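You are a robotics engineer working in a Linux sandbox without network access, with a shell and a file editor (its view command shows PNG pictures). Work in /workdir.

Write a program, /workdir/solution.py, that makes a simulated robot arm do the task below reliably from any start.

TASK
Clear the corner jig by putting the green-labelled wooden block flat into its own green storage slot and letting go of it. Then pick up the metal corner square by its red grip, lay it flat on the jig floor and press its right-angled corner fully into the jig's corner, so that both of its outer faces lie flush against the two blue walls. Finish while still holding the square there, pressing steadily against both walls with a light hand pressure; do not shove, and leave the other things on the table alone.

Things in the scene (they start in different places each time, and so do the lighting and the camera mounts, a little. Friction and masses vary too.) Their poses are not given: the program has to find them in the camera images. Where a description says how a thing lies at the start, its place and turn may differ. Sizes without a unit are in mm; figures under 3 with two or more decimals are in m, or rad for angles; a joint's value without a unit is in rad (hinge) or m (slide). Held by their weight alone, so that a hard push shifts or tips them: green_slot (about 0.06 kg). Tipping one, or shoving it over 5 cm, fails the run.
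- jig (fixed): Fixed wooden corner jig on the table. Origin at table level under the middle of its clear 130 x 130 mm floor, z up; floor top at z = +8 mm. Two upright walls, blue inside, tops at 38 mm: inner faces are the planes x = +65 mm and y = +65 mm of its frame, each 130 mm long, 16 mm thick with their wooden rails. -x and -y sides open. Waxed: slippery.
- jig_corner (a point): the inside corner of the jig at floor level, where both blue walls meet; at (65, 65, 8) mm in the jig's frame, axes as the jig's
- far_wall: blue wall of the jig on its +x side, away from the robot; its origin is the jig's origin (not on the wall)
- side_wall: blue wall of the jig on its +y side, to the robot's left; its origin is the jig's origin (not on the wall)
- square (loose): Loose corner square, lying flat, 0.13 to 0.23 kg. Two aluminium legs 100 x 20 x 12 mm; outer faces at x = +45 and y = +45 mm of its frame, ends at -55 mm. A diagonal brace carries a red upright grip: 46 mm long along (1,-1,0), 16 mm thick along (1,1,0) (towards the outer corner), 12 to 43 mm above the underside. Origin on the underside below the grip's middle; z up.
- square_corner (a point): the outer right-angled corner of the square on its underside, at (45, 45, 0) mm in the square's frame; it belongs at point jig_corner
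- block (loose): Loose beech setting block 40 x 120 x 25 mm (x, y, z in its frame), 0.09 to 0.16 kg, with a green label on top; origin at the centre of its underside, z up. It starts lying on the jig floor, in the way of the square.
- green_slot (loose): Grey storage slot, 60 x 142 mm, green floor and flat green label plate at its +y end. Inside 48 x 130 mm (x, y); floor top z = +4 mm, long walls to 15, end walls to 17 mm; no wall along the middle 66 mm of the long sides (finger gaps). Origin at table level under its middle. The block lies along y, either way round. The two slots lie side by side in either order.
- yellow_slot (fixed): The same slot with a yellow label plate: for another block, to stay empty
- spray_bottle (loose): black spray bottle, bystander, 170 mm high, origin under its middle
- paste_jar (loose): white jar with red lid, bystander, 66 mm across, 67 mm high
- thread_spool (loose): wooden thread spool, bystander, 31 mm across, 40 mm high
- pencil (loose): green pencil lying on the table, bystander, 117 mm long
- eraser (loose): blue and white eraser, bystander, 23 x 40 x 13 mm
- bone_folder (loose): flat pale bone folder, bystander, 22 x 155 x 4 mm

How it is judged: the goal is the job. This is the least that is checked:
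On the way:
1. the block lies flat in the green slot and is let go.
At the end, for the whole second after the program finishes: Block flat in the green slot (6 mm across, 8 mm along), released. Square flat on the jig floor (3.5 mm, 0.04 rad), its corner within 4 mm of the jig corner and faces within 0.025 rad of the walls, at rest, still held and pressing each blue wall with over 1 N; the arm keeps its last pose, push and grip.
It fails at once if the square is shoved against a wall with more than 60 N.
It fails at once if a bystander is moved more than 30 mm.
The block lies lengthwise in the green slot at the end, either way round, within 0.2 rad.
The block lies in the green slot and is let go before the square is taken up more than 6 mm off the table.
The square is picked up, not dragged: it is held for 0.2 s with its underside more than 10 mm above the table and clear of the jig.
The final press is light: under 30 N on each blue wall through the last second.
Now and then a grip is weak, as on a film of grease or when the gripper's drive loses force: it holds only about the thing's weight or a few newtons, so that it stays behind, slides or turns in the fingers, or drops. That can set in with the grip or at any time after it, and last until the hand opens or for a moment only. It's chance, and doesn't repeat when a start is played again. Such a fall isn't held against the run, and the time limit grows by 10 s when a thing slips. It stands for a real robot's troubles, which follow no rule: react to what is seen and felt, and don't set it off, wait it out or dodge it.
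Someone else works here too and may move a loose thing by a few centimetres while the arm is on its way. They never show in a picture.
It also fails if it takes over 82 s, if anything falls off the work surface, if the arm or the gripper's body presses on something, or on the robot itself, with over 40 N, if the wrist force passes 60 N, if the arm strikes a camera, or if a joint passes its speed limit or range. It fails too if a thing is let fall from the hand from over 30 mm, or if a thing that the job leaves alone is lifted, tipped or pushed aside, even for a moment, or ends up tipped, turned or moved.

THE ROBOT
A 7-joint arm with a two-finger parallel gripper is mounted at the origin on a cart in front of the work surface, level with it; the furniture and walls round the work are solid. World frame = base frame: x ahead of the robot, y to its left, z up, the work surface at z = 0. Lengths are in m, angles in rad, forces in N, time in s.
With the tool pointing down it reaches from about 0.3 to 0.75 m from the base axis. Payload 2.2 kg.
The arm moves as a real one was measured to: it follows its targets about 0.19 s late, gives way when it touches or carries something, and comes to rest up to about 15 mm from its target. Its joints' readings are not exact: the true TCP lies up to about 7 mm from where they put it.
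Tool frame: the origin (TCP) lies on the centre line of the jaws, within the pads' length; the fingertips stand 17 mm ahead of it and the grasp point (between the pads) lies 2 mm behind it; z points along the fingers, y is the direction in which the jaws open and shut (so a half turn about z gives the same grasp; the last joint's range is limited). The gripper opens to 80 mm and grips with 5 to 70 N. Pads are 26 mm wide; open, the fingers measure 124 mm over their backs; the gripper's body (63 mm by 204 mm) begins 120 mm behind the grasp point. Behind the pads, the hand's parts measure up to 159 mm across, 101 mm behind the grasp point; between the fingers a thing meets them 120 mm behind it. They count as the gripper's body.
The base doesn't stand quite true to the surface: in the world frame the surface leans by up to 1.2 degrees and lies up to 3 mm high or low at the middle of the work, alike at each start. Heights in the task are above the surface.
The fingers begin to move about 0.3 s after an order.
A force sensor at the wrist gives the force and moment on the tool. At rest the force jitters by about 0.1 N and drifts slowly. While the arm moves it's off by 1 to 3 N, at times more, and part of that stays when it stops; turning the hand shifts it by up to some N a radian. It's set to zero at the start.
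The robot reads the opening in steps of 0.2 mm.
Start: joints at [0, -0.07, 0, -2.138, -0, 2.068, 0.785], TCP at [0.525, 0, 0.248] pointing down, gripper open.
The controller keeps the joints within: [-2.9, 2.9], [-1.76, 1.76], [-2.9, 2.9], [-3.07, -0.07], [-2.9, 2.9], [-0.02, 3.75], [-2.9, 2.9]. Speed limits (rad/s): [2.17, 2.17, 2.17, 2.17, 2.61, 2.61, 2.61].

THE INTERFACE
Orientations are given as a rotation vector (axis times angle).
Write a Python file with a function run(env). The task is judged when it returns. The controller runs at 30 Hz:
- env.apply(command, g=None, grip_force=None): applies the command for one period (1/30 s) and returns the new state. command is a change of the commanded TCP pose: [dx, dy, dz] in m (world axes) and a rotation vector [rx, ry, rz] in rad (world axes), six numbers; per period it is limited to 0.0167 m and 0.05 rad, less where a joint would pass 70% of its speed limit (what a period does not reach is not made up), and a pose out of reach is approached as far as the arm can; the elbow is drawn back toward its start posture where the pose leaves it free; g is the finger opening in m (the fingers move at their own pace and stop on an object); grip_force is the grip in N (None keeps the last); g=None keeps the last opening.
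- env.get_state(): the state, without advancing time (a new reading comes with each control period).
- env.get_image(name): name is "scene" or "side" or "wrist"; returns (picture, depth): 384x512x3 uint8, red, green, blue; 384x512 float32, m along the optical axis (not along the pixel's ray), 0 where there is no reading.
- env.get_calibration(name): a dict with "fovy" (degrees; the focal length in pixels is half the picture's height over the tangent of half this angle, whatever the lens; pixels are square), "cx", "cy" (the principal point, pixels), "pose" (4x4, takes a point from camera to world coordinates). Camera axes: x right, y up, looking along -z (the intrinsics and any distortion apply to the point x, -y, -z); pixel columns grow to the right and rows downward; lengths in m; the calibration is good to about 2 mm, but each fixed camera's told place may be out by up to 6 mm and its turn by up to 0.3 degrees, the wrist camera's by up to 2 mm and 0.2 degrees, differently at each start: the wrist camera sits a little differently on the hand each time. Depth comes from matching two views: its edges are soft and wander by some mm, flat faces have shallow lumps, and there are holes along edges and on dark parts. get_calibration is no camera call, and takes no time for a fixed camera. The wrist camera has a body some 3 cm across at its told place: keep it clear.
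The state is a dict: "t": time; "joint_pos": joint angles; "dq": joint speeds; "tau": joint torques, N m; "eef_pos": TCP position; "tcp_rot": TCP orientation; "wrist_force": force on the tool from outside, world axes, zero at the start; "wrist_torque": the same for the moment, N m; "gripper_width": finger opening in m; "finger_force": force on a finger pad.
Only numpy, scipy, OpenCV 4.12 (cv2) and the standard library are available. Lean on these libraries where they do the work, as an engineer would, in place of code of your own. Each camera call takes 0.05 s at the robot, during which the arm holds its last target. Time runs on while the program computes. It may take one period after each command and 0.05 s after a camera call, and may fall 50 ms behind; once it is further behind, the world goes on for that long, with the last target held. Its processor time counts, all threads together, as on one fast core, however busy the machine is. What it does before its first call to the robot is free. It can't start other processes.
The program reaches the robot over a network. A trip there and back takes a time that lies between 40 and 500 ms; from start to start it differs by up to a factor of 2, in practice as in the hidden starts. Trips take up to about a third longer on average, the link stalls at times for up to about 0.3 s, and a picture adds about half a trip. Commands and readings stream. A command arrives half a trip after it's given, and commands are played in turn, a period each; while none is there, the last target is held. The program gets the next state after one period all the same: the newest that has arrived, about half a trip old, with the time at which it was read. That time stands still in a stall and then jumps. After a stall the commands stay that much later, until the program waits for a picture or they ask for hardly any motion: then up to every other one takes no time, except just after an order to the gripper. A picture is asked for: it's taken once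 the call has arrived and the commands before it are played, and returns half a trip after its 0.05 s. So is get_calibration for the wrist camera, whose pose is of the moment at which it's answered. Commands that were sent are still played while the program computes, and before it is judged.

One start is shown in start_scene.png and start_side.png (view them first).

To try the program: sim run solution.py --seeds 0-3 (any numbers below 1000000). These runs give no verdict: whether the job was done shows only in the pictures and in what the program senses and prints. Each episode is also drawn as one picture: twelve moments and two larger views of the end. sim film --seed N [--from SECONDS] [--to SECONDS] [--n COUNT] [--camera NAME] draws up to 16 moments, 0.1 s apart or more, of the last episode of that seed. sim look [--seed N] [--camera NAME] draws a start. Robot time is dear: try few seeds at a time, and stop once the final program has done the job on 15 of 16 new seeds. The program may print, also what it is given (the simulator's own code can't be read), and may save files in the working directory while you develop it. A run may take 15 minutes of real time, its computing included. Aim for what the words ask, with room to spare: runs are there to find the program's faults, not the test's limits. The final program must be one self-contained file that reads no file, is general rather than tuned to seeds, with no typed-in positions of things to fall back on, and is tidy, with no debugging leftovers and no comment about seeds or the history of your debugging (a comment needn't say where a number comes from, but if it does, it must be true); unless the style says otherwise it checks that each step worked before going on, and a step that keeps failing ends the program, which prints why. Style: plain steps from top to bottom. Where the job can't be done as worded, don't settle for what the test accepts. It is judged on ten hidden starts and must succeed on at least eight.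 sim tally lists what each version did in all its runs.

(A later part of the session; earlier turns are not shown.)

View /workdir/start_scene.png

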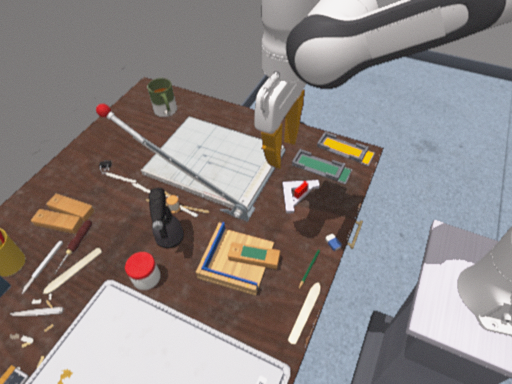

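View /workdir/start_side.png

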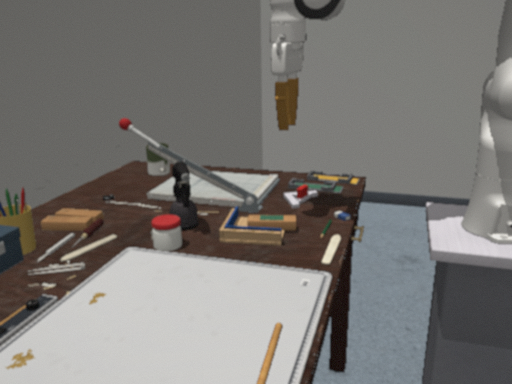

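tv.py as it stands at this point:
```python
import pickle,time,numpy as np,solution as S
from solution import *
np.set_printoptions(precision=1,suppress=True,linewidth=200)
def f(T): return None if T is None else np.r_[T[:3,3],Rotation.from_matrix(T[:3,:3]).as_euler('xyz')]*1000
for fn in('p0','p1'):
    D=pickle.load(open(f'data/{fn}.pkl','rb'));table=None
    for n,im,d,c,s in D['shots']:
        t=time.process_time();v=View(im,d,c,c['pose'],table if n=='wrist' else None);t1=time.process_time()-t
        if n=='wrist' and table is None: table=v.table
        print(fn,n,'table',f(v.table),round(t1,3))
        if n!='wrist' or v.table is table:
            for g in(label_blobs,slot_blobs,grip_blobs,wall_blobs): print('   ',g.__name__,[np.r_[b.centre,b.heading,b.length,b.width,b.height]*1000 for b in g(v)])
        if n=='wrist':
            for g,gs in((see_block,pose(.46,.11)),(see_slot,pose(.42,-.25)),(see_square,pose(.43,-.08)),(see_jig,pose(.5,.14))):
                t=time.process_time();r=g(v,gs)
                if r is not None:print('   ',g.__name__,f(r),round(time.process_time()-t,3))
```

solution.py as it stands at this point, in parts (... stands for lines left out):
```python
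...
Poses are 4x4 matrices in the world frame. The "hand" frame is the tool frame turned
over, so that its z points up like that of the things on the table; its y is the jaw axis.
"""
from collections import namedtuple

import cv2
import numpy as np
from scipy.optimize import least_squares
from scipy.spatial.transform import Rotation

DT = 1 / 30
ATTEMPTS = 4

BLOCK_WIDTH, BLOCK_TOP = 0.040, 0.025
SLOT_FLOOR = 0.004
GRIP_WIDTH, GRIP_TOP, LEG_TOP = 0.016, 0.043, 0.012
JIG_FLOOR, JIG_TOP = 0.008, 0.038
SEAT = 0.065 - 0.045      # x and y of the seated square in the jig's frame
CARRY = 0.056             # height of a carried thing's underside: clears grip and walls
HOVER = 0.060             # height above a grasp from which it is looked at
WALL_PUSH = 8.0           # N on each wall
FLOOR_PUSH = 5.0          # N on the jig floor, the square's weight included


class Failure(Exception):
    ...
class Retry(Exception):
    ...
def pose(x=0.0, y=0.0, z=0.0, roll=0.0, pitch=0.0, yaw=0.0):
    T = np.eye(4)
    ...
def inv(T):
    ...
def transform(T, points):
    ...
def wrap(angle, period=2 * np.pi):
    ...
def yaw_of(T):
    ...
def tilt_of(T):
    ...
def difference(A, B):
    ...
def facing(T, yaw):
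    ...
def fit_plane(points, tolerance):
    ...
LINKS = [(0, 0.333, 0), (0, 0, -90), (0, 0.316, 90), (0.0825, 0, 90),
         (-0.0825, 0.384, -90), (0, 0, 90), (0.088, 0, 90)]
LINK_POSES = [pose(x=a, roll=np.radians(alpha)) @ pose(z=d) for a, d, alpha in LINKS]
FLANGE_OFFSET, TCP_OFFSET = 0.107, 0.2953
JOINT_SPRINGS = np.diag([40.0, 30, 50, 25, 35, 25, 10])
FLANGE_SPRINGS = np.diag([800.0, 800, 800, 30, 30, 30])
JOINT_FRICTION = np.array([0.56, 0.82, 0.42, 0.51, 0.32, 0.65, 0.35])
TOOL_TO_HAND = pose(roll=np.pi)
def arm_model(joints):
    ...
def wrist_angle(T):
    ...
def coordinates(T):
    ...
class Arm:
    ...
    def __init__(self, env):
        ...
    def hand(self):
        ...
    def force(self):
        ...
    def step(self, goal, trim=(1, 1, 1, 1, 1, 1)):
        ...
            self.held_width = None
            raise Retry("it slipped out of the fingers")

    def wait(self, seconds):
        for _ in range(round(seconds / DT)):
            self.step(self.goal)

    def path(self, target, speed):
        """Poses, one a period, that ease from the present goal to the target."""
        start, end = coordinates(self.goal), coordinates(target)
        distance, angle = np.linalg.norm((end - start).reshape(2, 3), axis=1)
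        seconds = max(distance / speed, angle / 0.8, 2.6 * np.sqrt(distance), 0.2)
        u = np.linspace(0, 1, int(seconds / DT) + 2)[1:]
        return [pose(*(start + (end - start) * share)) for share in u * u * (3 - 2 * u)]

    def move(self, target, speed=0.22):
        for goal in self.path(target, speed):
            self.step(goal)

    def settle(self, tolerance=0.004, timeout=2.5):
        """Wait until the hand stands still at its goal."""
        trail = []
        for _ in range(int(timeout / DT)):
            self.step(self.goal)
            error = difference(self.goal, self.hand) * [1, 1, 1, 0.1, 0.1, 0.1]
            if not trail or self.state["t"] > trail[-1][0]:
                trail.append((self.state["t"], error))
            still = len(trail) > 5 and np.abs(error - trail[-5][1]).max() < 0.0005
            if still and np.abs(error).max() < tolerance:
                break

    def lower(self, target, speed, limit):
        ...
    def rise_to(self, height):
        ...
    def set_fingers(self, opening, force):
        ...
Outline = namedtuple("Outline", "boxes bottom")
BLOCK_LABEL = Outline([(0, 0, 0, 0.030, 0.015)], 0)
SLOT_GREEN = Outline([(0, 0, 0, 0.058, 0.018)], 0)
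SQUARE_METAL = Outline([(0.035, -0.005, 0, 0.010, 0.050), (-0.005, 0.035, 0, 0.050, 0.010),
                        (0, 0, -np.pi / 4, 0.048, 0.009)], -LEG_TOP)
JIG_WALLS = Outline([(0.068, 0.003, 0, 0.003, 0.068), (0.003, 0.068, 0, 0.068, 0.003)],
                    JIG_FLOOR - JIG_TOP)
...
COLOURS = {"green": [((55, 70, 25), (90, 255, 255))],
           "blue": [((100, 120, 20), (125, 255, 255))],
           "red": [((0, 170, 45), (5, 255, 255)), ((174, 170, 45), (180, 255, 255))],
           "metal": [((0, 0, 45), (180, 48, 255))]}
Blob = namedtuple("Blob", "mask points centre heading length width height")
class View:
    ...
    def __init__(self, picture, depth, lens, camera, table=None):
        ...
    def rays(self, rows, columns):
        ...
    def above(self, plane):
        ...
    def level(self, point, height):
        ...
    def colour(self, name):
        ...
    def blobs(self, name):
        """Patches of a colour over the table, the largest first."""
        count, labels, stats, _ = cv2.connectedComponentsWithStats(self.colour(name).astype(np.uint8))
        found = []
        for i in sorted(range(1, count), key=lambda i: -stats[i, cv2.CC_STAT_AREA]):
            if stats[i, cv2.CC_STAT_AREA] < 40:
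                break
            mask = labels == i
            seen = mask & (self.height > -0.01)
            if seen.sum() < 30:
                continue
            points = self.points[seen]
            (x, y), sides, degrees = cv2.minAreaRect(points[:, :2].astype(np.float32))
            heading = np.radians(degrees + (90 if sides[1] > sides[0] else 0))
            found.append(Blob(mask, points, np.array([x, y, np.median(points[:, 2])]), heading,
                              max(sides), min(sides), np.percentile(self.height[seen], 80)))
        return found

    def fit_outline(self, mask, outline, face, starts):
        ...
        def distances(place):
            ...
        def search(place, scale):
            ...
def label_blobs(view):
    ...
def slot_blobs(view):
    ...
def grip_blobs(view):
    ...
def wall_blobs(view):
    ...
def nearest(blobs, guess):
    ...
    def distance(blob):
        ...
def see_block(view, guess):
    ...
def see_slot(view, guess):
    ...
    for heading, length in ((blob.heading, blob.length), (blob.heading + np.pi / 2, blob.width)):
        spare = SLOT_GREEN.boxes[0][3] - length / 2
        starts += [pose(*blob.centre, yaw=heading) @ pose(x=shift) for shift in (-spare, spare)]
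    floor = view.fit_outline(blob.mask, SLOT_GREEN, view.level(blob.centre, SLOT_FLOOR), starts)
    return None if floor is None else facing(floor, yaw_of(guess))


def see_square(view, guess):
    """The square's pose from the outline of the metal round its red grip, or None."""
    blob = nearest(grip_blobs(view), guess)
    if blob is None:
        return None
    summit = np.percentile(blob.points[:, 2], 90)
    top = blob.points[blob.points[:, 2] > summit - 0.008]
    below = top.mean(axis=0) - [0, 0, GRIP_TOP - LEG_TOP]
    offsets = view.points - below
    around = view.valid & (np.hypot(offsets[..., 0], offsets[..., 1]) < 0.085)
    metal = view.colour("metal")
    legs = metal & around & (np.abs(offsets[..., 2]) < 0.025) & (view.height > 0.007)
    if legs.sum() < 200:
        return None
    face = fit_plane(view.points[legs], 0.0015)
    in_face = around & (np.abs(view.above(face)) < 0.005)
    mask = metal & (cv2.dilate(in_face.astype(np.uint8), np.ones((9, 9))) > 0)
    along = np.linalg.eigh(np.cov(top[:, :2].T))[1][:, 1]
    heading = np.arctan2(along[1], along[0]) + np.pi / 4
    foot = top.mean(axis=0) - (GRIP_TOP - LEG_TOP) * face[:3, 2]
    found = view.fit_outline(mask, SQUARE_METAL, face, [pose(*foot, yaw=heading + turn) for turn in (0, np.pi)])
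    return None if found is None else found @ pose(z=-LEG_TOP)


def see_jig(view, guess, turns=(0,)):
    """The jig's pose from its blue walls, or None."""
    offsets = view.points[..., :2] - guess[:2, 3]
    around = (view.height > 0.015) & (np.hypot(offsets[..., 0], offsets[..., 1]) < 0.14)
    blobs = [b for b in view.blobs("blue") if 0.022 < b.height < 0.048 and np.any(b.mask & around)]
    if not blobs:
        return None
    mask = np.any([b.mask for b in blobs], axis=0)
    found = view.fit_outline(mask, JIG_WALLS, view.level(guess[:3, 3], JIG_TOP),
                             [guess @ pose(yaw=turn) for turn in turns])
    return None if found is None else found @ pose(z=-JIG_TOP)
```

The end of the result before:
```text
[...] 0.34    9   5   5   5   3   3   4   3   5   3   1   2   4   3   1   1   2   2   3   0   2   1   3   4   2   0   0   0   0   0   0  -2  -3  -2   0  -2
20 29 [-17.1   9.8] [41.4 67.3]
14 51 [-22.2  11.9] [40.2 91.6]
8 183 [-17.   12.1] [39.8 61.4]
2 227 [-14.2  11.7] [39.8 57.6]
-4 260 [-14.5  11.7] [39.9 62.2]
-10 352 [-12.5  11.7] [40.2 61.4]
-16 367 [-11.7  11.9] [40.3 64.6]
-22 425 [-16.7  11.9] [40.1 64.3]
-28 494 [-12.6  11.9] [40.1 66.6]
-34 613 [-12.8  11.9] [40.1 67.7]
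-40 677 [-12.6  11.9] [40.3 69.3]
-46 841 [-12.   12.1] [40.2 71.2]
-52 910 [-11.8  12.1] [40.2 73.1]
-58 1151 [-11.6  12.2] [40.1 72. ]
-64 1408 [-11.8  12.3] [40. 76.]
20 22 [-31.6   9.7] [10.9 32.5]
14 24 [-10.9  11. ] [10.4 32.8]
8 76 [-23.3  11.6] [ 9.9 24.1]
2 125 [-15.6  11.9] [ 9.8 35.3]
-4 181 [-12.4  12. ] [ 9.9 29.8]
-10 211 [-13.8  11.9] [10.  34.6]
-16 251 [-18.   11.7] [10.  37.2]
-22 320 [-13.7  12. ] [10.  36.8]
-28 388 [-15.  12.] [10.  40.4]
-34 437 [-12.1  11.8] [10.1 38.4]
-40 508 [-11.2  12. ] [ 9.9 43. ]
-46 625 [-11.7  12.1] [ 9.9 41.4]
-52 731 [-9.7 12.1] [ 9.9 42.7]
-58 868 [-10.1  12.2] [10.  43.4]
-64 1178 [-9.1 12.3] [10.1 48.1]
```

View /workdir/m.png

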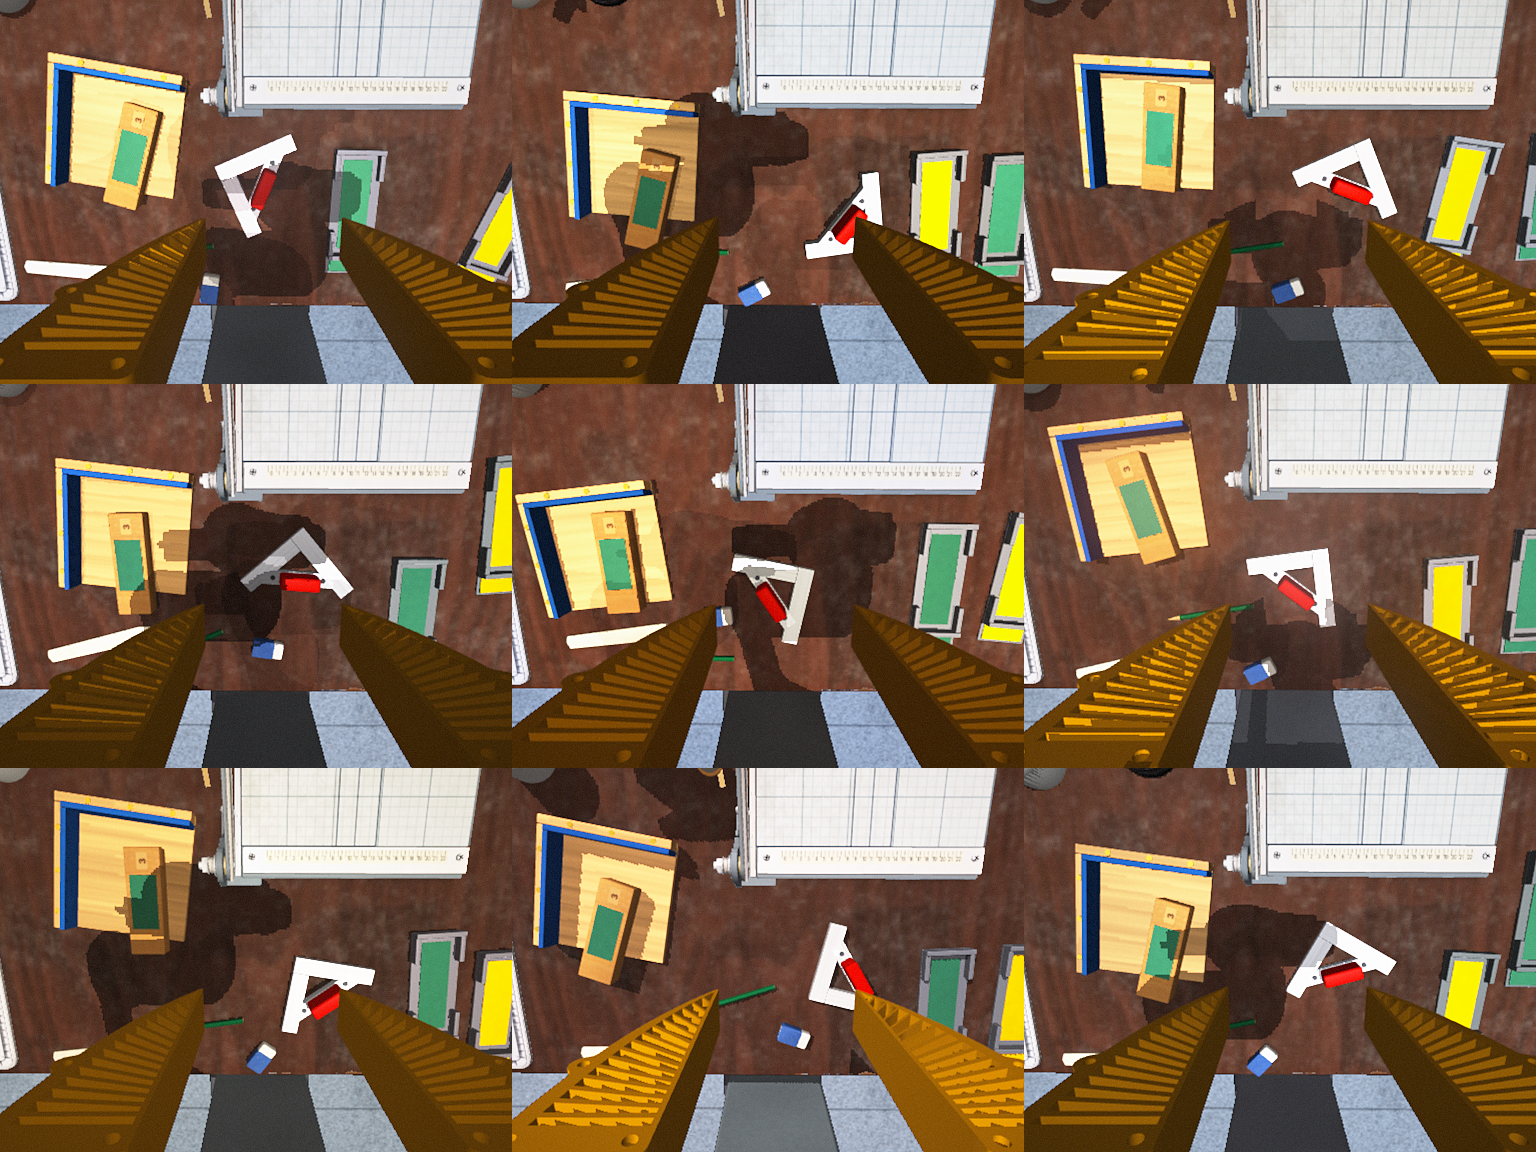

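```bash
cd /workdir; python3 - <<'E'
s=open('solution.py').read()
s=s.replace("CARRY = 0.056 ","CARRY = 0.060 ")
s=s.replace("from scipy.optimize","from scipy.ndimage import uniform_filter1d\nfrom scipy.optimize")
a=s.index("    def path(self");b=s.index("    def settle(")
s=s[:a]+'''    def path(self, target, speed, via=()):
        """Poses, one a period, that ease from the present goal to the target, round the via points."""
        start, end = coordinates(self.goal), coordinates(target)
        corners = np.array([start[:3], *via, end[:3]])
        covered = np.r_[0, np.cumsum(np.linalg.norm(np.diff(corners, axis=0), axis=1) + 1e-9)]
        turn = end[3:] - start[3:]
        seconds = max(covered[-1] / speed, np.linalg.norm(turn) / 0.8, 2.6 * np.sqrt(covered[-1]), 0.2)
        u = np.linspace(0, 1, int(seconds / DT) + 2)[1:]
        share = u * u * (3 - 2 * u)
        places = np.array([np.interp(share * covered[-1], covered, axis) for axis in corners.T]).T
        rows = np.c_[places, start[3:] + share[:, None] * turn]
        if via:
            rows = uniform_filter1d(np.vstack([[start] * 3, rows, [end] * 4]), 7, axis=0, mode="nearest")
        return [pose(*row) for row in rows]

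    def move(self, target, speed=0.22, via=()):
        for goal in self.path(target, speed, via):
            self.step(goal)

'''+s[b:]
s=s.replace('''            points = self.points[seen]
''','''            height = np.percentile(self.height[seen], 80)
            points = self.points[seen & (self.height < height + 0.015)]
''').replace("max(sides), min(sides), np.percentile(self.height[seen], 80))","max(sides), min(sides), height)")
a=s.index("def see_jig(")
s=s[:a]+'''def see_jig(view, guess):
    """The jig's pose from its blue walls, or None."""
    blobs = [b for b in view.blobs("blue")
             if 0.022 < b.height < 0.048 and np.linalg.norm(b.centre[:2] - guess[:2, 3]) < 0.13]
    if not blobs:
        return None
    middle = np.vstack([b.points for b in blobs]).mean(axis=0)
    starts = [guess] + [pose(*middle, yaw=turn) @ pose(-0.034, -0.034) for turn in (-0.4, 0, 0.4)]
    found = view.fit_outline(np.any([b.mask for b in blobs], axis=0), JIG_WALLS,
                             view.level(middle, JIG_TOP), starts)
    return None if found is None else found @ pose(z=-JIG_TOP)


class Thing:
    """Something to be found: its patches of colour, how its pose is measured, where it last was."""

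    def __init__(self, name, blobs, see, width=None, opening=None, grasp_height=None):
        self.name, self.blobs, self.see = name, blobs, see
        self.width, self.opening, self.grasp_height = width, opening, grasp_height
        self.pose = None


class Eyes:
    """The cameras, and what they have shown of the table and of tall things on it."""

    def __init__(self, env, arm):
        self.env, self.arm = env, arm
        self.table = None
        self.first_view = view = self.look()
        self.table = view.table
        tall = (view.height > CARRY - 0.008) & (view.height < 0.17)
        fingers = cv2.dilate((view.height > 0.17).astype(np.uint8), np.ones((15, 15))) > 0
        self.tall = view.points[cv2.erode((tall & ~fingers).astype(np.uint8), np.ones((3, 3))) > 0]

    def look(self, camera="wrist"):
        picture, depth = self.env.get_image(camera)
        self.arm.state = self.env.get_state()
        if camera == "wrist":
            return View(picture, depth, self.arm.lens, self.arm.hand @ self.arm.mount, self.table)
        lens = self.env.get_calibration(camera)
        return View(picture, depth, lens, lens["pose"])

    def table_height(self, T):
        """World z of the table under the pose T."""
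        return T[2, 3] - transform(inv(self.table), T[:3, 3])[2]

    def survey(self, things, wrist_view):
        """Find the things roughly, with the fixed cameras where the wrist camera is not enough."""
        missing = list(things)
        for camera in ("wrist", "scene", "side"):
            view = wrist_view if camera == "wrist" else self.look(camera)
            for thing in list(missing):
                for blob in thing.blobs(view):
                    if np.hypot(*blob.centre[:2]) > 0.8:
                        continue
                    rough = pose(*blob.centre[:2])
                    rough[2, 3] = self.table_height(rough)
                    exact = thing.see(view, rough) if camera == "wrist" else None
                    if exact is not None or camera != "wrist":
                        thing.pose = rough if exact is None else exact
                        missing.remove(thing)
                        break
            if not missing:
                return
        raise Failure("cannot find the " + " or the ".join(thing.name for thing in missing))


# ---------------------------------------------------------------- the job

def report(arm, text):
    print(f"{arm.state['t']:5.1f} s  {text}")


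def travel(arm, eyes, target):
    """Go over to the target at a safe height, keeping to the robot's side of tall things."""
    start, end = arm.goal[:3, 3], target[:3, 3]
    via = []
    if end[2] > start[2] + 0.02:
        via.append([start[0], start[1], end[2]])
    if abs(end[1] - start[1]) > 0.06:
        low, high = sorted([start[1], end[1]])
        beside = eyes.tall[(eyes.tall[:, 1] > low - 0.03) & (eyes.tall[:, 1] < high + 0.03)]
        lane = max(beside[:, 0].min(initial=np.inf) - 0.10, 0.40)
        via += [[min(x, lane), y, max(z, end[2])] for x, y, z in (start, end)]
    arm.move(target, via=via)
    arm.settle()


def search(arm, eyes, thing):
    """Find a thing that is not where it was expected."""
    report(arm, f"searching for the {thing.name}")
    arm.rise_to(0.25)
    arm.settle()
    eyes.survey([thing], eyes.look())


def lying_flat(view, T):
    """T made parallel to the table if it nearly is: the table's slope is the better known."""
    on_table = inv(view.table) @ T
    return view.table @ pose(*on_table[:3, 3], yaw=yaw_of(on_table)) if tilt_of(on_table) < 0.04 else T


def seen_in_hand(arm, view, thing):
    """The pose of the held thing in the hand's frame."""
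    seen = thing.see(view, arm.hand)
    if seen is None:
        raise Retry("it is not to be seen in the hand")
    thing.pose = seen
    in_hand = inv(arm.hand) @ seen
    if abs(in_hand[2, 3] + thing.grasp_height) > 0.025:
        raise Retry("it is no longer in the hand")
    return in_hand


def pick_up(arm, eyes, thing, choose_grasp):
    """Grasp the thing and lift it to carrying height. Returns its pose in the hand's frame."""
    # Look at it from above until the hand is over it.
    arm.opening = thing.opening
    for _ in range(ATTEMPTS):
        above = choose_grasp(thing.pose)
        travel(arm, eyes, pose(*(above[:3, 3] + [0, 0, HOVER]), yaw=yaw_of(above)))
        view = eyes.look()
        seen = thing.see(view, thing.pose)
        if seen is None:
            search(arm, eyes, thing)
            continue
        thing.pose = lying_flat(view, seen)
        grasp = choose_grasp(thing.pose)
        offset = difference(grasp, above)
        if np.linalg.norm(offset[:3]) < 0.03 and np.linalg.norm(offset[3:]) < 0.3:
            break
    else:
        raise Failure(f"cannot get a good look at the {thing.name}")
    if tilt_of(grasp) > 0.6:
        raise Failure(f"the {thing.name} lies too steeply to be grasped")

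    # Put the fingers round it, and make sure that it is still there.
    arm.move(grasp @ pose(z=0.032))
    arm.settle(0.003)
    if arm.lower(grasp, speed=0.04, limit=7):
        raise Retry("the fingers met something on the way down")
    arm.settle(0.002, timeout=1.5)
    seen = thing.see(eyes.look(), thing.pose)
    if seen is not None:
        thing.pose = seen
        offset = inv(arm.hand) @ choose_grasp(seen)
        if np.any(np.abs(offset[:3, 3]) > [0.007, 0.006, 0.006]) or abs(yaw_of(offset)) > 0.12:
            raise Retry("it is not between the fingers")

    # Close, lift, and see that it has come along.
    arm.set_fingers(0.0, 60.0)
    if abs(arm.state["gripper_width"] - thing.width) > 0.004:
        raise Retry(f"the fingers closed to {1000 * arm.state['gripper_width']:.1f} mm")
    arm.held_width = thing.width
    arm.rise_to(max(eyes.table_height(grasp) + CARRY + thing.grasp_height, grasp[2, 3] + 0.025))
    arm.settle(0.006)
    in_hand = seen_in_hand(arm, eyes.look(), thing)
    if abs(in_hand[2, 3] + thing.grasp_height) > 0.006 or tilt_of(in_hand) > 0.1:
        raise Retry("it slid in the fingers")
    report(arm, f"holding the {thing.name}")
    return in_hand


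def let_go(arm, eyes, thing):
    """Set down whatever is still in the fingers, open them and rise clear."""
    arm.held_width, arm.push = None, np.zeros(3)
    if arm.opening == 0:
        arm.move(arm.goal)
        arm.settle(0.01, timeout=1.0)
        thing.pose = pose(*arm.hand[:2, 3], eyes.table_height(arm.hand), yaw=yaw_of(thing.pose))
        if arm.state["gripper_width"] > 0.008:
            lowest = arm.goal.copy()
            lowest[2, 3] = min(lowest[2, 3], thing.pose[2, 3] + thing.grasp_height - 0.003)
            arm.lower(lowest, speed=0.025, limit=4)
            arm.set_fingers(thing.opening, 20.0)
    arm.rise_to(eyes.table_height(arm.hand) + 0.10)


def store_block(arm, eyes, block, slot):
    def choose_grasp(T):
        return facing(T, 0) @ pose(z=block.grasp_height)

    in_hand = pick_up(arm, eyes, block, choose_grasp)

    def hand_for(back, height):
        """The hand's pose with the block that far short of the slot and above its floor."""
        return facing(slot.pose, 0) @ pose(-back, 0, height) @ inv(facing(in_hand, 0))

    for _ in range(ATTEMPTS):
        # Stop short of the slot, where the camera sees past the block, and measure both.
        expected = slot.pose
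        travel(arm, eyes, hand_for(0.045, CARRY - SLOT_FLOOR))
        view = eyes.look()
        in_hand = seen_in_hand(arm, view, block)
        if tilt_of(in_hand) > 0.35:
            arm.move(pose(*slot.pose[:2, 3], arm.goal[2, 3], yaw=yaw_of(arm.goal)))
            raise Retry("it has turned in the fingers")
        seen = see_slot(view, slot.pose)
        if seen is None:
            search(arm, eyes, slot)
            continue
        slot.pose = seen
        offset = inv(expected) @ seen
        if np.linalg.norm(offset[:2, 3]) > 0.015 or abs(yaw_of(offset)) > 0.1:
            continue

        # Line the block up just over the walls and lower it to the floor.
        arm.move(hand_for(0, 0.024))
        arm.settle(0.0012, timeout=3.0)
        arm.lower(hand_for(0, -0.003), speed=0.022, limit=6)
        arm.settle(0.01, timeout=1.0)
        if arm.hand[2, 3] - hand_for(0, 0)[2, 3] < 0.005:
            break
        report(arm, "the block came down on the slot's wall")
    else:
        raise Failure("cannot get the block into the green slot")

    # Let go, rise, and see how it lies.
    arm.set_fingers(block.opening, 20.0)
    arm.rise_to(arm.goal[2, 3] + HOVER)
    arm.settle(0.006)
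    view = eyes.look()
    block.pose = slot.pose
    seen = see_block(view, slot.pose)
    if seen is None:
        raise Retry("it is not to be seen in the slot")
    block.pose = seen
    x, y, _ = (inv(slot.pose) @ seen)[:3, 3]
    on_table = inv(view.table) @ seen
    if abs(x) > 0.008 or abs(y) > 0.006 or abs(on_table[2, 3] - SLOT_FLOOR) > 0.003 or tilt_of(on_table) > 0.04:
        raise Retry("it does not lie flat in the slot")
    report(arm, "the block lies in the green slot")
    return view


def press(arm, jig, rest_force):
    """Work the square into the corner until the walls and the floor feel the wanted forces."""
    axes = jig.pose[:3, :3]
    wanted = np.array([WALL_PUSH, WALL_PUSH, -FLOOR_PUSH])
    keep_level = (0, 0, 0, 1, 1, 0)
    start, good = arm.goal, 0
    for i in range(int(7 / DT)):
        error = wanted - axes.T @ (rest_force - arm.force)
        if np.abs(error).max() > 18 or np.linalg.norm(difference(arm.goal, start)[:3]) > 0.02:
            break
        arm.push = arm.push + (axes @ wanted - arm.push) * 0.12
        creep = np.clip(error, -8, 8) * (0.011 / arm.lag * DT if i > arm.lag + 10 else 0)
        arm.step(pose(*(axes @ creep)) @ arm.goal, trim=keep_level)
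        level = np.abs(difference(arm.goal, arm.hand)[3:5]).max() < 0.008
        good = good + 1 if level and np.abs(error).max() < 2 else 0
        if good > arm.lag:
            return wanted - error
    raise Retry("the forces on the walls do not settle")


def seat_square(arm, eyes, square, jig):
    def choose_grasp(T):
        """Of the two grasps, the one that needs less turning and keeps the wrist in range."""
        def cost(grasp):
            pick, place = (wrist_angle(at @ grasp) for at in (T, jig.pose))
            return abs(pick - wrist_angle(arm.goal)) + abs(place - pick) + 100 * (max(abs(pick), abs(place)) > 2.55)
        return T @ min((pose(z=square.grasp_height, yaw=turn) for turn in (-np.pi / 4, 3 * np.pi / 4)), key=cost)

    in_hand = pick_up(arm, eyes, square, choose_grasp)

    def hand_for(gap, height):
        """The hand's pose with the square that far from both walls and above the floor."""
        return jig.pose @ pose(SEAT - gap, SEAT - gap, JIG_FLOOR + height) @ inv(in_hand)

    # Over the jig, measure the walls and the square in one picture.
    travel(arm, eyes, hand_for(0.02, CARRY - JIG_FLOOR))
    view = eyes.look()
    in_hand = seen_in_hand(arm, view, square)
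    if abs(in_hand[2, 3] + square.grasp_height) > 0.01 or tilt_of(in_hand) > 0.12:
        raise Retry("it slid in the fingers")
    seen = see_jig(view, jig.pose)
    if seen is not None:
        jig.pose = seen

    # Lay it on the floor clear of the walls, and slide it up to them.
    arm.move(hand_for(0.012, 0.010), speed=0.06)
    arm.settle(0.003)
    rest_force = arm.force
    arm.lower(hand_for(0.012, -0.001), speed=0.015, limit=6)
    arm.move(hand_for(0, -0.001), speed=0.02)

    # Press, and see that it is flush; take out any slant that is left.
    for _ in range(ATTEMPTS):
        forces = press(arm, jig, rest_force)
        seen = see_square(eyes.look(), arm.hand)
        if seen is None:
            raise Retry("it is not to be seen in the jig")
        square.pose = seen
        seated = jig.pose @ pose(SEAT, SEAT, JIG_FLOOR)
        error = difference(seen @ pose(0.045, 0.045), seated @ pose(0.045, 0.045))
        gap, lift, slant = np.linalg.norm(error[:2]), abs(error[2]), np.linalg.norm(error[3:5])
        report(arm, f"corner off by {1000 * gap:.1f} mm, {1000 * lift:.1f} mm in height; "
                    f"slant {slant:.3f} rad, skew {error[5]:.3f} rad; "
                    f"{forces[0]:.1f} N and {forces[1]:.1f} N on the walls")
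        if abs(arm.state["gripper_width"] - square.width) > 0.002 or arm.state["finger_force"] < 15:
            raise Retry("the grip has gone slack")
        if gap < 0.003 and lift < 0.003 and slant < 0.025 and abs(error[5]) < 0.016:
            return
        if gap > 0.008 or np.abs(error[3:]).max() > 0.12:
            break
        corrected = arm.goal.copy()
        corrected[:3, :3] = Rotation.from_rotvec(-error[3:]).as_matrix() @ arm.goal[:3, :3]
        arm.move(corrected)
    raise Retry("it does not sit flush in the corner")


def attempt(step, arm, eyes, thing, place):
    """Do a step, taking the thing afresh whenever the step does not work."""
    for _ in range(ATTEMPTS):
        try:
            return step(arm, eyes, thing, place)
        except Retry as reason:
            report(arm, f"{thing.name}: {reason}")
            let_go(arm, eyes, thing)
    raise Failure(f"the {thing.name} could not be put in place in {ATTEMPTS} attempts")


def run(env):
    arm = Arm(env)
    eyes = Eyes(env, arm)
    block = Thing("block", label_blobs, see_block, BLOCK_WIDTH, opening=0.056, grasp_height=0.023)
    square = Thing("square", grip_blobs, see_square, GRIP_WIDTH, opening=0.050, grasp_height=0.034)
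    slot = Thing("green slot", slot_blobs, see_slot)
    jig = Thing("jig", wall_blobs, see_jig)
    try:
        eyes.survey([block, square, slot, jig], eyes.first_view)
        attempt(store_block, arm, eyes, block, slot)
        attempt(seat_square, arm, eyes, square, jig)
        report(arm, "done: the square is held pressed into the corner")
    except Failure as reason:
        report(arm, f"stopped: {reason}")
'''
open('solution.py','w').write(s)
E
cat > hook.py <<'E'

# ---- development hooks
import pickle,os,traceback
_run=run
def _f(T): return None if T is None else np.round(np.r_[T[:3,3],Rotation.from_matrix(T[:3,:3]).as_euler('xyz')]*1000,1).tolist()
def run(env):
    D={'log':[],'shots':[]}
    st,lk=Arm.step,Eyes.look
    def step(a,goal,**k):
        try: st(a,goal,**k)
        finally: D['log'].append((goal,a.hand,a.state,a.lead.copy(),a.push.copy()))
    Arm.step=step
    vi=View.__init__
    def init(v,*args):
        vi(v,*args); D['shots'].append([args,None,None])
    View.__init__=init
    def look(e,camera='wrist'):
        v=lk(e,camera); D['shots'][-1][1:]=[e.arm.hand,e.arm.state['t']]
        print('   look',len(D['shots'])-1,camera,round(e.arm.state['t'],2),'lag',e.arm.lag,'err',np.round(1000*difference(e.arm.goal,e.arm.hand),1).tolist(),'F',np.round(e.arm.force,1).tolist(),'w',round(e.arm.state['gripper_width'],4),round(e.arm.state['finger_force'],1))
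        D['hand']=e.arm.hand
        return v
    Eyes.look=look
    for n in('see_block','see_slot','see_square','see_jig'):
        def mk(n,g):
            def w(v,guess):
                r=g(v,guess); print('      ',n,_f(r),'inhand',None if r is None else _f(inv(D['hand'])@r)); return r
            return w
        globals()[n]=mk(n,globals()[n])
    try: _run(env)
    except Exception: traceback.print_exc(file=__import__('sys').stdout)
    finally:
        nm='data/r%d.pkl'%len(os.listdir('data')); print(nm); pickle.dump(D,open(nm,'wb'))
E
sed -i 's/pose(.5,.14)/pose(.55,.17)/' tv.py; python3 tv.py | grep -E "jig|slot_blobs"
```

```text
    slot_blobs [array([ 446.7, -190.9,    3.4, 3132.1,  114.1,   39.4,    6.8])]
    slot_blobs [array([ 447.3, -203.8,    4.8,  200.4,   65.9,   30.9,    7.1])]
    slot_blobs [array([ 464.4, -196.8,   12.7, 3116.8,   78.2,   39.4,    5.3])]
    see_jig [544.6 169.4   5.4  -5.1   6.5 174.1] 0.044
    see_jig [545.2 172.8   7.6  -2.    3.4 177.9] 0.097
    see_jig [544.2 174.7   7.5  -0.8   3.4 181. ] 0.066
    slot_blobs [array([ 450.2, -308. ,    4.1, 3057.6,  114.8,   40. ,    2.3])]
    slot_blobs [array([ 469.3, -327. ,   -8.6, 2704. ,   72.6,   44.2,    7.3])]
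    slot_blobs [array([ 457.1, -301.1,   13.3,  172.3,  121.4,   39. ,    5.4])]
    see_jig [ 546.5  158.     6.2   -5.2    4.2 -193.9] 0.05
    see_jig [ 548.   161.3    8.2   -1.     2.5 -193.6] 0.051
    see_jig [ 547.   164.6    7.9   -0.2    3.5 -194.2] 0.055
    see_jig [ 546.   165.6    6.2   -2.7    5.5 -201.4] 0.098
```

```bash
cd /workdir; cat solution.py hook.py > dev.py; sim run dev.py --seeds 0-1
```

```text
seed 0: stopped at 82.00 s: out of time (82.0 s, 0.56 s of it while the program computed)
  peaks (forces smoothed over 0.04 s; joint_speed as a share of its limit): {'wrist_N': 10.75, 'joint_speed': 0.6}
  printed:
       look 0 wrist 0.53 lag 12 err [-0.0, 0.0, -0.0, -0.0, 0.0, 0.0] F [-0.1, -0.1, -0.0] w 0.0806 0.0
           see_block [535.8, 158.8, 14.4, -2.4, 3.0, -99.2] inhand [10.0, 158.8, -234.2, -2.5, 4.3, -99.2]
           see_square [487.5, -54.2, 7.3, 4.7, 5.3, 1222.6] inhand [-38.3, -54.2, -241.3, 5.9, 5.8, 1222.6]
           see_slot [459.1, -315.8, 12.8, -4.9, 5.0, -54.7] inhand [-66.7, -315.8, -235.8, -5.0, 6.3, -54.7]
           see_jig [546.5, 158.1, 6.1, -5.6, 4.3, -193.8] inhand [20.7, 158.1, -242.5, -5.8, 5.5, -193.8]
       look 1 wrist 3.08 lag 12 err [-0.6, -0.3, 0.4, -4.3, 3.3, 0.1] F [0.4, 0.0, -0.3] w 0.0559 0.0
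           see_block [535.6, 164.2, 16.3, -4.1, 2.9, -103.6] inhand [-1.7, 4.5, -80.7, -8.8, 5.8, -4.4]
       look 2 wrist 6.29 lag 12 err [-1.5, 0.2, -0.6, 3.3, -0.2, -0.7] F [0.3, 0.1, -0.0] w 0.0559 0.0
           see_block [535.3, 164.9, 15.8, 1.9, 2.3, -96.2] inhand [-1.9, 0.8, -24.0, 6.1, -0.0, 6.6]
       look 3 wrist 8.67 lag 12 err [0.2, 0.4, 1.4, 0.4, 5.1, 0.2] F [0.1, -0.1, -0.9] w 0.0375 60.0
           see_block [534.3, 163.6, 64.4, 1.2, -3.8, -102.1] inhand [-1.2, -0.3, -23.4, 1.9, -1.1, 1.7]
      8.7 s  holding the block
       look 4 wrist 12.81 lag 12 err [-0.8, -0.9, 0.1, -3.3, 2.5, -2.4] F [0.0, 0.3, -1.3] w 0.0375 60.0
           see_block [415.3, -312.1, 68.9, -1.2, 2.3, -54.3] inhand [-1.1, -0.2, -23.3, 2.1, -1.5, -0.3]
           see_slot [455.5, -313.9, 9.3, -3.7, 10.2, -47.9] inhand [39.3, 0.4, -82.8, -0.4, 6.4, 6.1]
       look 5 wrist 21.07 lag 12 err [-1.0, 0.8, 1.9, 0.1, -0.8, 0.1] F [0.4, 0.0, -0.2] w 0.0559 0.0
           see_block [453.0, -314.7, 9.3, -5.7, 13.2, -49.9] inhand [-3.9, -0.1, -78.5, 0.3, 0.8, -2.2]
     21.1 s  the block lies in the green slot
       look 6 wrist 23.34 lag 12 err [1.4, -0.8, 1.1, -1.6, -5.3, 5.7] F [-1.2, 0.4, 0.1] w 0.05 0.0
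           see_square [486.8, -51.9, 6.5, 5.4, 3.0, 1227.8] inhand [1.4, 0.8, -93.6, -0.1, 2.8, 796.3]
       look 7 wrist 26.64 lag 12 err [-0.1, 0.5, -0.1, 2.5, -1.5, -2.7] F [-1.1, -0.0, 0.0] w 0.05 0.0
           see_square [486.6, -50.1, 6.4, 5.9, 2.9, 1230.1] inhand [0.7, 2.2, -34.2, 0.4, -3.6, 785.0]
       look 8 wrist 29.66 lag 12 err [-0.8, 1.1, 2.2, 4.2, 1.4, 2.7] F [-1.1, 0.1, -1.8] w 0.0137 60.0
           see_square [488.0, -53.3, 64.8, 3.1, 3.3, 1225.1] inhand [0.3, -0.4, -34.4, 0.9, -3.9, 785.4]
     29.7 s  holding the square
       look 9 wrist 32.95 lag 12 err [0.8, -0.9, 1.1, -6.3, -2.2, 9.9] F [1.7, -1.2, -2.0] w 0.0137 60.0
           see_square [546.1, 159.6, 65.0, 0.1, 9.4, -210.1] inhand [0.2, -0.1, -34.4, 0.8, -2.1, 779.0]
           see_jig [547.8, 163.3, 7.5, -4.1, 0.3, -192.2] inhand [-1.4, 3.8, -91.8, -3.6, -11.3, 796.9]
       look 10 wrist 39.97 lag 12 err [3.0, 2.1, -0.4, 2.3, -2.0, 1.7] F [-6.8, -6.0, 3.7] w 0.0137 60.0
           see_square [570.8, 180.8, 15.8, -1.9, -1.1, -188.5] inhand [0.7, -0.2, -34.4, 5.6, -5.1, 784.3]
     40.0 s  corner off by 2.0 mm, 0.5 mm in height; slant 0.003 rad, skew 0.004 rad; 7.6 N and 6.2 N on the walls
     40.0 s  square: the grip has gone slack
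       look 11 wrist 45.52 lag 12 err [0.5, 0.2, 0.7, 0.8, -2.5, 0.0] F [2.1, -1.4, -0.0] w 0.05 0.0
           see_square [570.9, 180.1, 16.0, -0.0, -1.7, -192.3] inhand [1.6, 0.2, -83.1, 1.2, -4.0, 781.6]
       look 12 wrist 48.35 lag 12 err [0.2, -0.3, -1.5, -0.6, 0.2, -2.0] F [2.1, -1.3, 0.0] w 0.05 0.0
           see_square [570.3, 180.8, 15.4, -0.3, -1.0, -187.0] inhand [-0.5, -0.2, -36.0, 0.2, 0.3, 788.7]
       look 13 wrist 50.95 lag 12 err [-3.7, -1.1, 5.0, -1.8, 6.2, 0.3] F [1.9, -1.2, -2.0] w 0.0137 60.0
           see_square [574.2, 181.5, 59.8, 2.2, -5.3, -188.3] inhand [-0.5, -0.4, -35.2, 0.4, 1.7, 789.8]
     51.0 s  holding the square
       look 14 wrist 52.38 lag 12 err [-0.7, -1.7, 1.9, 1.6, -4.8, 5.7] F [1.8, -1.5, -2.2] w 0.0137 60.0
           see_square [548.1, 165.3, 65.6, -6.6, 4.9, -199.3] inhand [-0.8, -0.6, -35.1, 0.4, 1.9, 788.3]
           see_jig [546.6, 163.2, 8.2, -0.6, -1.6, -190.8] inhand [-0.0, -2.6, -92.5, 6.4, -4.7, 796.7]
       look 15 wrist 58.89 lag 12 err [2.1, 0.5, -0.3, -1.9, -3.5, -0.9] F [-6.4, -6.5, 3.5] w 0.0137 60.0
           see_square [570.8, 180.9, 15.6, 0.6, -1.9, -189.1] inhand [-0.2, -0.4, -35.2, 0.5, -2.2, 789.1]
     58.9 s  corner off by 2.1 mm, 0.6 mm in height; slant 0.001 rad, skew 0.002 rad; 7.1 N and 6.6 N on the walls
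     58.9 s  square: the grip has gone slack
       look 16 wrist 63.97 lag 12 err [-1.8, 0.7, 2.4, 2.5, -3.0, -0.4] F [2.0, -1.3, 0.1] w 0.05 0.0
           see_square [570.5, 179.9, 15.8, -1.4, -1.8, -190.5] inhand [-1.2, -1.6, -81.7, 1.6, -4.2, 783.5]
       look 17 wrist 67.1 lag 12 err [-0.2, 0.5, 0.4, 0.0, -0.5, -0.1] F [1.9, -1.4, -0.2] w 0.05 0.0
           see_square [570.3, 180.8, 15.4, -0.9, -1.1, -187.3] inhand [-1.5, 0.4, -34.0, 0.8, -1.1, 788.5]
       look 18 wrist 69.62 lag 12 err [-1.8, -1.0, 3.0, -1.5, 4.4, 0.0] F [1.8, -1.5, -1.9] w 0.0137 60.0
           see_square [571.7, 181.6, 62.9, 1.3, -4.0, -185.1] inhand [-1.0, -0.3, -34.0, 0.7, 0.5, 790.9]
     69.6 s  holding the square
       look 19 wrist 71.17 lag 12 err [0.4, -1.1, 0.9, 1.3, -1.8, 2.7] F [1.9, -1.4, -2.0] w 0.0137 60.0
           see_square [545.5, 164.6, 67.4, -2.1, -0.1, -199.0] inhand [-1.5, -0.5, -34.0, 0.9, 0.5, 785.5]
           see_jig [547.4, 163.2, 8.2, -0.7, -0.8, -187.7] inhand [0.5, 0.3, -93.1, 2.3, -0.2, 796.7]
       look 20 wrist 77.97 lag 12 err [3.0, 1.1, -0.3, -0.4, -4.0, 1.1] F [-6.9, -6.3, 3.7] w 0.0137 60.0
           see_square [570.8, 180.9, 15.7, -0.8, -0.1, -188.2] inhand [-0.9, -0.3, -34.0, 1.1, -2.8, 786.1]
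     78.0 s  corner off by 1.7 mm, 0.6 mm in height; slant 0.001 rad, skew -0.000 rad; 7.5 N and 6.5 N on the walls
     78.0 s  square: the grip has gone slack
    data/r3.pkl
seed 1: stopped at 82.00 s: out of time (82.0 s, 0.42 s of it while the program computed)
  peaks (forces smoothed over 0.04 s; joint_speed as a share of its limit): {'wrist_N': 12.76, 'joint_speed': 0.36}
  printed:
       look 0 wrist 0.33 lag 12 err [0.0, -0.0, 0.0, -0.0, 0.0, -0.0] F [0.0, -0.0, -0.1] w 0.0806 0.0
           see_block [519.1, 151.7, 13.9, -10.4, 5.8, 141.7] inhand [-6.7, 151.7, -234.7, -10.3, 7.1, 141.7]
           see_square [423.7, -59.5, 7.4, -0.2, -5.6, -2578.8] inhand [-102.1, -59.5, -241.1, -0.9, -6.7, -2578.8]
           see_slot [445.4, -198.3, 12.3, -6.5, 5.8, -7.9] inhand [-80.4, -198.3, -236.2, -6.5, 7.1, -7.9]
           see_jig [544.6, 169.4, 5.4, -5.3, 6.8, 174.1] inhand [18.8, 169.4, -243.3, -5.1, 8.1, 174.1]
       look 1 wrist 2.74 lag 12 err [0.3, -0.2, 0.8, -3.6, 0.7, 1.7] F [0.2, 0.3, -0.1] w 0.0559 0.0
           see_block [519.2, 157.0, 15.9, -2.8, 2.3, 153.5] inhand [0.9, 4.4, -80.2, -6.3, 3.5, 13.5]
       look 2 wrist 5.68 lag 12 err [-1.1, 0.3, -0.6, 3.3, 0.2, -2.9] F [0.3, 0.4, 0.2] w 0.0559 0.0
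           see_block [518.5, 157.8, 15.7, -0.8, 3.2, 150.7] inhand [-1.6, 1.5, -23.8, 4.0, 0.6, -5.6]
       look 3 wrist 7.74 lag 12 err [0.0, 0.6, 1.7, 0.9, 5.4, 3.4] F [0.1, 0.2, -1.1] w 0.0375 60.0
           see_block [517.5, 157.8, 63.2, 0.1, -2.4, 147.2] inhand [-1.6, 1.6, -23.7, 3.3, 0.6, -2.9]
      7.7 s  holding the block
       look 4 wrist 10.61 lag 12 err [1.8, -2.8, 1.4, -3.1, -2.5, 2.1] F [0.2, 0.0, -1.4] w 0.0375 60.0
           see_block [398.8, -194.7, 67.2, -1.4, 9.0, -12.3] inhand [-1.6, 1.6, -23.7, 5.3, 1.2, -5.2]
           see_slot [443.7, -195.3, 10.1, -4.5, 9.0, -10.8] inhand [43.7, 1.7, -80.4, 2.1, 1.2, -3.7]
       look 5 wrist 16.57 lag 12 err [-1.3, -1.1, -0.2, -2.9, 9.2, -0.5] F [0.0, 0.2, 0.2] w 0.0559 0.0
           see_block [443.8, -197.0, 9.8, -6.9, 12.1, -14.2] inhand [-3.0, -0.7, -81.2, -0.0, 13.6, -9.0]
     16.6 s  the block lies in the green slot
       look 6 wrist 18.36 lag 12 err [0.6, 2.3, 1.4, 3.6, -9.6, -4.9] F [-0.2, -0.1, 0.0] w 0.05 0.0
           see_square [423.4, -55.3, 6.9, -1.9, -6.1, -2567.6] inhand [-0.4, 6.7, -93.1, 0.3, 3.9, -2349.8]
       look 7 wrist 21.46 lag 12 err [-0.5, -0.2, -0.5, -1.2, -1.5, 0.2] F [-0.1, -0.1, -0.0] w 0.05 0.0
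           see_square [423.3, -53.6, 6.7, -2.6, -4.6, -2566.0] inhand [-0.8, 1.3, -34.8, 0.9, 1.7, -2354.3]
       look 8 wrist 23.78 lag 12 err [-0.5, 0.9, 2.8, 6.3, 2.9, -0.9] F [-0.2, 0.0, -1.9] w 0.0137 60.0
           see_square [422.6, -54.7, 63.8, 2.3, -6.5, -2561.9] inhand [-1.7, 1.4, -34.9, -2.8, 0.2, -2351.3]
     23.8 s  holding the square
       look 9 wrist 28.66 lag 12 err [-0.1, 2.0, 0.3, 9.2, 6.1, -2.7] F [-0.9, 3.0, -2.1] w 0.0137 60.0
           see_square [545.3, 167.2, 65.1, -16.7, 3.3, 171.9] inhand [-1.8, 1.7, -34.9, -4.1, 1.2, -2356.1]
           see_jig [540.8, 166.5, 7.5, 0.8, 3.0, 182.2] inhand [1.8, 4.2, -92.5, 13.4, 0.7, -2345.7]
       look 10 wrist 36.06 lag 12 err [0.7, 4.1, -1.0, 2.7, -3.1, 0.3] F [-6.3, -4.4, 3.4] w 0.0137 60.0
           see_square [561.6, 197.4, 15.6, -1.8, 3.4, 177.2] inhand [-1.2, 1.4, -34.9, -4.5, -2.0, -2360.8]
     36.1 s  corner off by 8.9 mm, 0.0 mm in height; slant 0.003 rad, skew -0.005 rad; 6.6 N and 6.5 N on the walls
     36.1 s  square: the grip has gone slack
       look 11 wrist 40.36 lag 12 err [-0.8, -3.5, 1.8, -3.8, -3.9, 2.7] F [-1.1, 3.1, 0.1] w 0.05 0.0
           see_square [562.6, 196.1, 15.3, -0.2, 0.9, 176.4] inhand [-4.1, 5.1, -82.0, -4.7, -2.3, -2354.3]
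       look 12 wrist 42.92 lag 12 err [0.1, -0.5, -0.0, -2.0, -1.1, 1.6] F [-1.1, 3.2, 0.3] w 0.05 0.0
           see_square [561.7, 196.9, 15.4, -0.3, 1.0, 174.4] inhand [0.7, 0.3, -34.0, -0.7, -1.9, -2356.6]
       look 13 wrist 45.2 lag 12 err [-1.6, -0.5, 3.3, -1.4, 3.3, -1.0] F [-1.0, 2.9, -1.7] w 0.0137 60.0
           see_square [562.1, 196.2, 61.8, -2.4, -1.5, 179.6] inhand [1.5, 1.6, -34.1, -1.3, -0.2, -2353.9]
     45.2 s  holding the square
       look 14 wrist 46.69 lag 12 err [-0.7, 3.4, 1.6, 6.1, -0.4, -3.5] F [-1.2, 3.2, -1.9] w 0.0137 60.0
           see_square [542.3, 162.3, 65.9, -5.7, 4.9, 179.5] inhand [0.7, 1.8, -34.1, -1.9, 0.2, -2360.1]
           see_jig [544.5, 171.5, 7.8, -1.3, 2.1, 180.9] inhand [4.1, -7.4, -92.1, 2.5, -2.6, -2358.7]
       look 15 wrist 53.37 lag 12 err [0.2, 3.0, -0.7, -0.0, -2.1, 3.7] F [-7.0, -4.7, 3.5] w 0.0137 60.0
           see_square [561.7, 197.4, 15.5, -0.8, 1.1, 177.9] inhand [1.4, 1.4, -34.0, -1.8, -2.9, -2359.4]
     53.4 s  corner off by 2.7 mm, 0.1 mm in height; slant 0.001 rad, skew -0.003 rad; 7.1 N and 6.4 N on the walls
     53.4 s  square: the grip has gone slack
       look 16 wrist 57.38 lag 12 err [-0.8, -3.2, 1.0, 1.2, -2.1, 0.5] F [-1.0, 3.1, 0.1] w 0.05 0.0
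           see_square [562.3, 196.0, 15.3, -1.7, 1.3, 175.8] inhand [-0.9, 4.8, -82.8, -0.9, -1.0, -2357.8]
       look 17 wrist 59.88 lag 12 err [0.7, 0.3, 0.4, 0.6, -1.0, 1.0] F [-0.8, 3.2, 0.3] w 0.05 0.0
           see_square [561.6, 197.1, 15.3, 1.2, 0.4, 176.1] inhand [0.7, -1.2, -33.6, 3.0, -3.1, -2354.8]
       look 18 wrist 62.11 lag 12 err [-2.4, -0.8, 3.9, -2.1, 5.4, 0.0] F [-0.9, 3.1, -1.5] w 0.0137 60.0
           see_square [563.0, 196.1, 61.6, -1.8, -4.1, 177.7] inhand [1.0, 1.8, -33.6, -1.4, -0.8, -2354.2]
     62.1 s  holding the square
       look 19 wrist 63.39 lag 12 err [-0.8, 1.8, 2.1, 3.0, -3.8, -1.8] F [-0.9, 3.1, -2.0] w 0.0137 60.0
           see_square [546.0, 169.9, 65.6, -3.8, 7.5, 180.6] inhand [0.6, 1.2, -33.6, -1.6, 0.2, -2356.2]
           see_jig None inhand None
       look 20 wrist 69.8 lag 12 err [0.0, 2.3, -0.8, -0.5, -2.0, 0.9] F [-7.0, -4.7, 3.6] w 0.0137 60.0
           see_square [561.6, 197.4, 15.6, -2.1, 0.6, 176.9] inhand [0.9, 1.4, -33.6, -3.1, -3.2, -2359.3]
     69.8 s  corner off by 2.7 mm, 0.1 mm in height; slant 0.002 rad, skew -0.004 rad; 7.2 N and 6.4 N on the walls
     69.8 s  square: the grip has gone slack
       look 21 wrist 73.97 lag 12 err [-0.1, -2.2, 1.0, 1.3, -3.4, 3.7] F [-1.0, 3.2, 0.3] w 0.05 0.0
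           see_square [562.0, 196.0, 15.2, -3.0, 2.4, 176.1] inhand [-1.5, 3.7, -82.9, -2.4, -1.1, -2353.3]
       look 22 wrist 76.47 lag 12 err [0.6, 0.1, 0.3, 0.0, -1.0, 0.1] F [-1.0, 3.0, 0.3] w 0.05 0.0
           see_square [561.7, 197.1, 15.4, -1.4, 1.0, 176.7] inhand [0.4, -1.2, -33.5, 0.2, -2.4, -2355.4]
       look 23 wrist 78.73 lag 12 err [-2.3, -0.9, 3.9, -2.4, 5.0, 0.2] F [-1.1, 3.1, -1.3] w 0.0137 60.0
           see_square [562.8, 195.9, 61.5, -2.0, -3.3, 175.3] inhand [0.7, 1.8, -33.7, -1.7, -0.4, -2356.8]
     78.7 s  holding the square
       look 24 wrist 80.04 lag 12 err [-1.0, 2.6, 2.1, 3.8, -3.3, -2.2] F [-0.9, 3.1, -1.9] w 0.0137 60.0
           see_square [546.0, 169.0, 65.7, -5.7, 6.9, 177.8] inhand [0.5, 1.4, -33.6, -3.0, 0.5, -2362.1]
           see_jig [544.8, 171.4, 7.8, -1.4, 1.7, 181.8] inhand [2.6, -0.2, -91.6, 1.4, -4.6, -2358.1]
    data/r2.pkl
seed 0 drawn, picture: /workdir/pics/film_4_0.png
seed 1 drawn, picture: /workdir/pics/film_4_1.png
2 run
```

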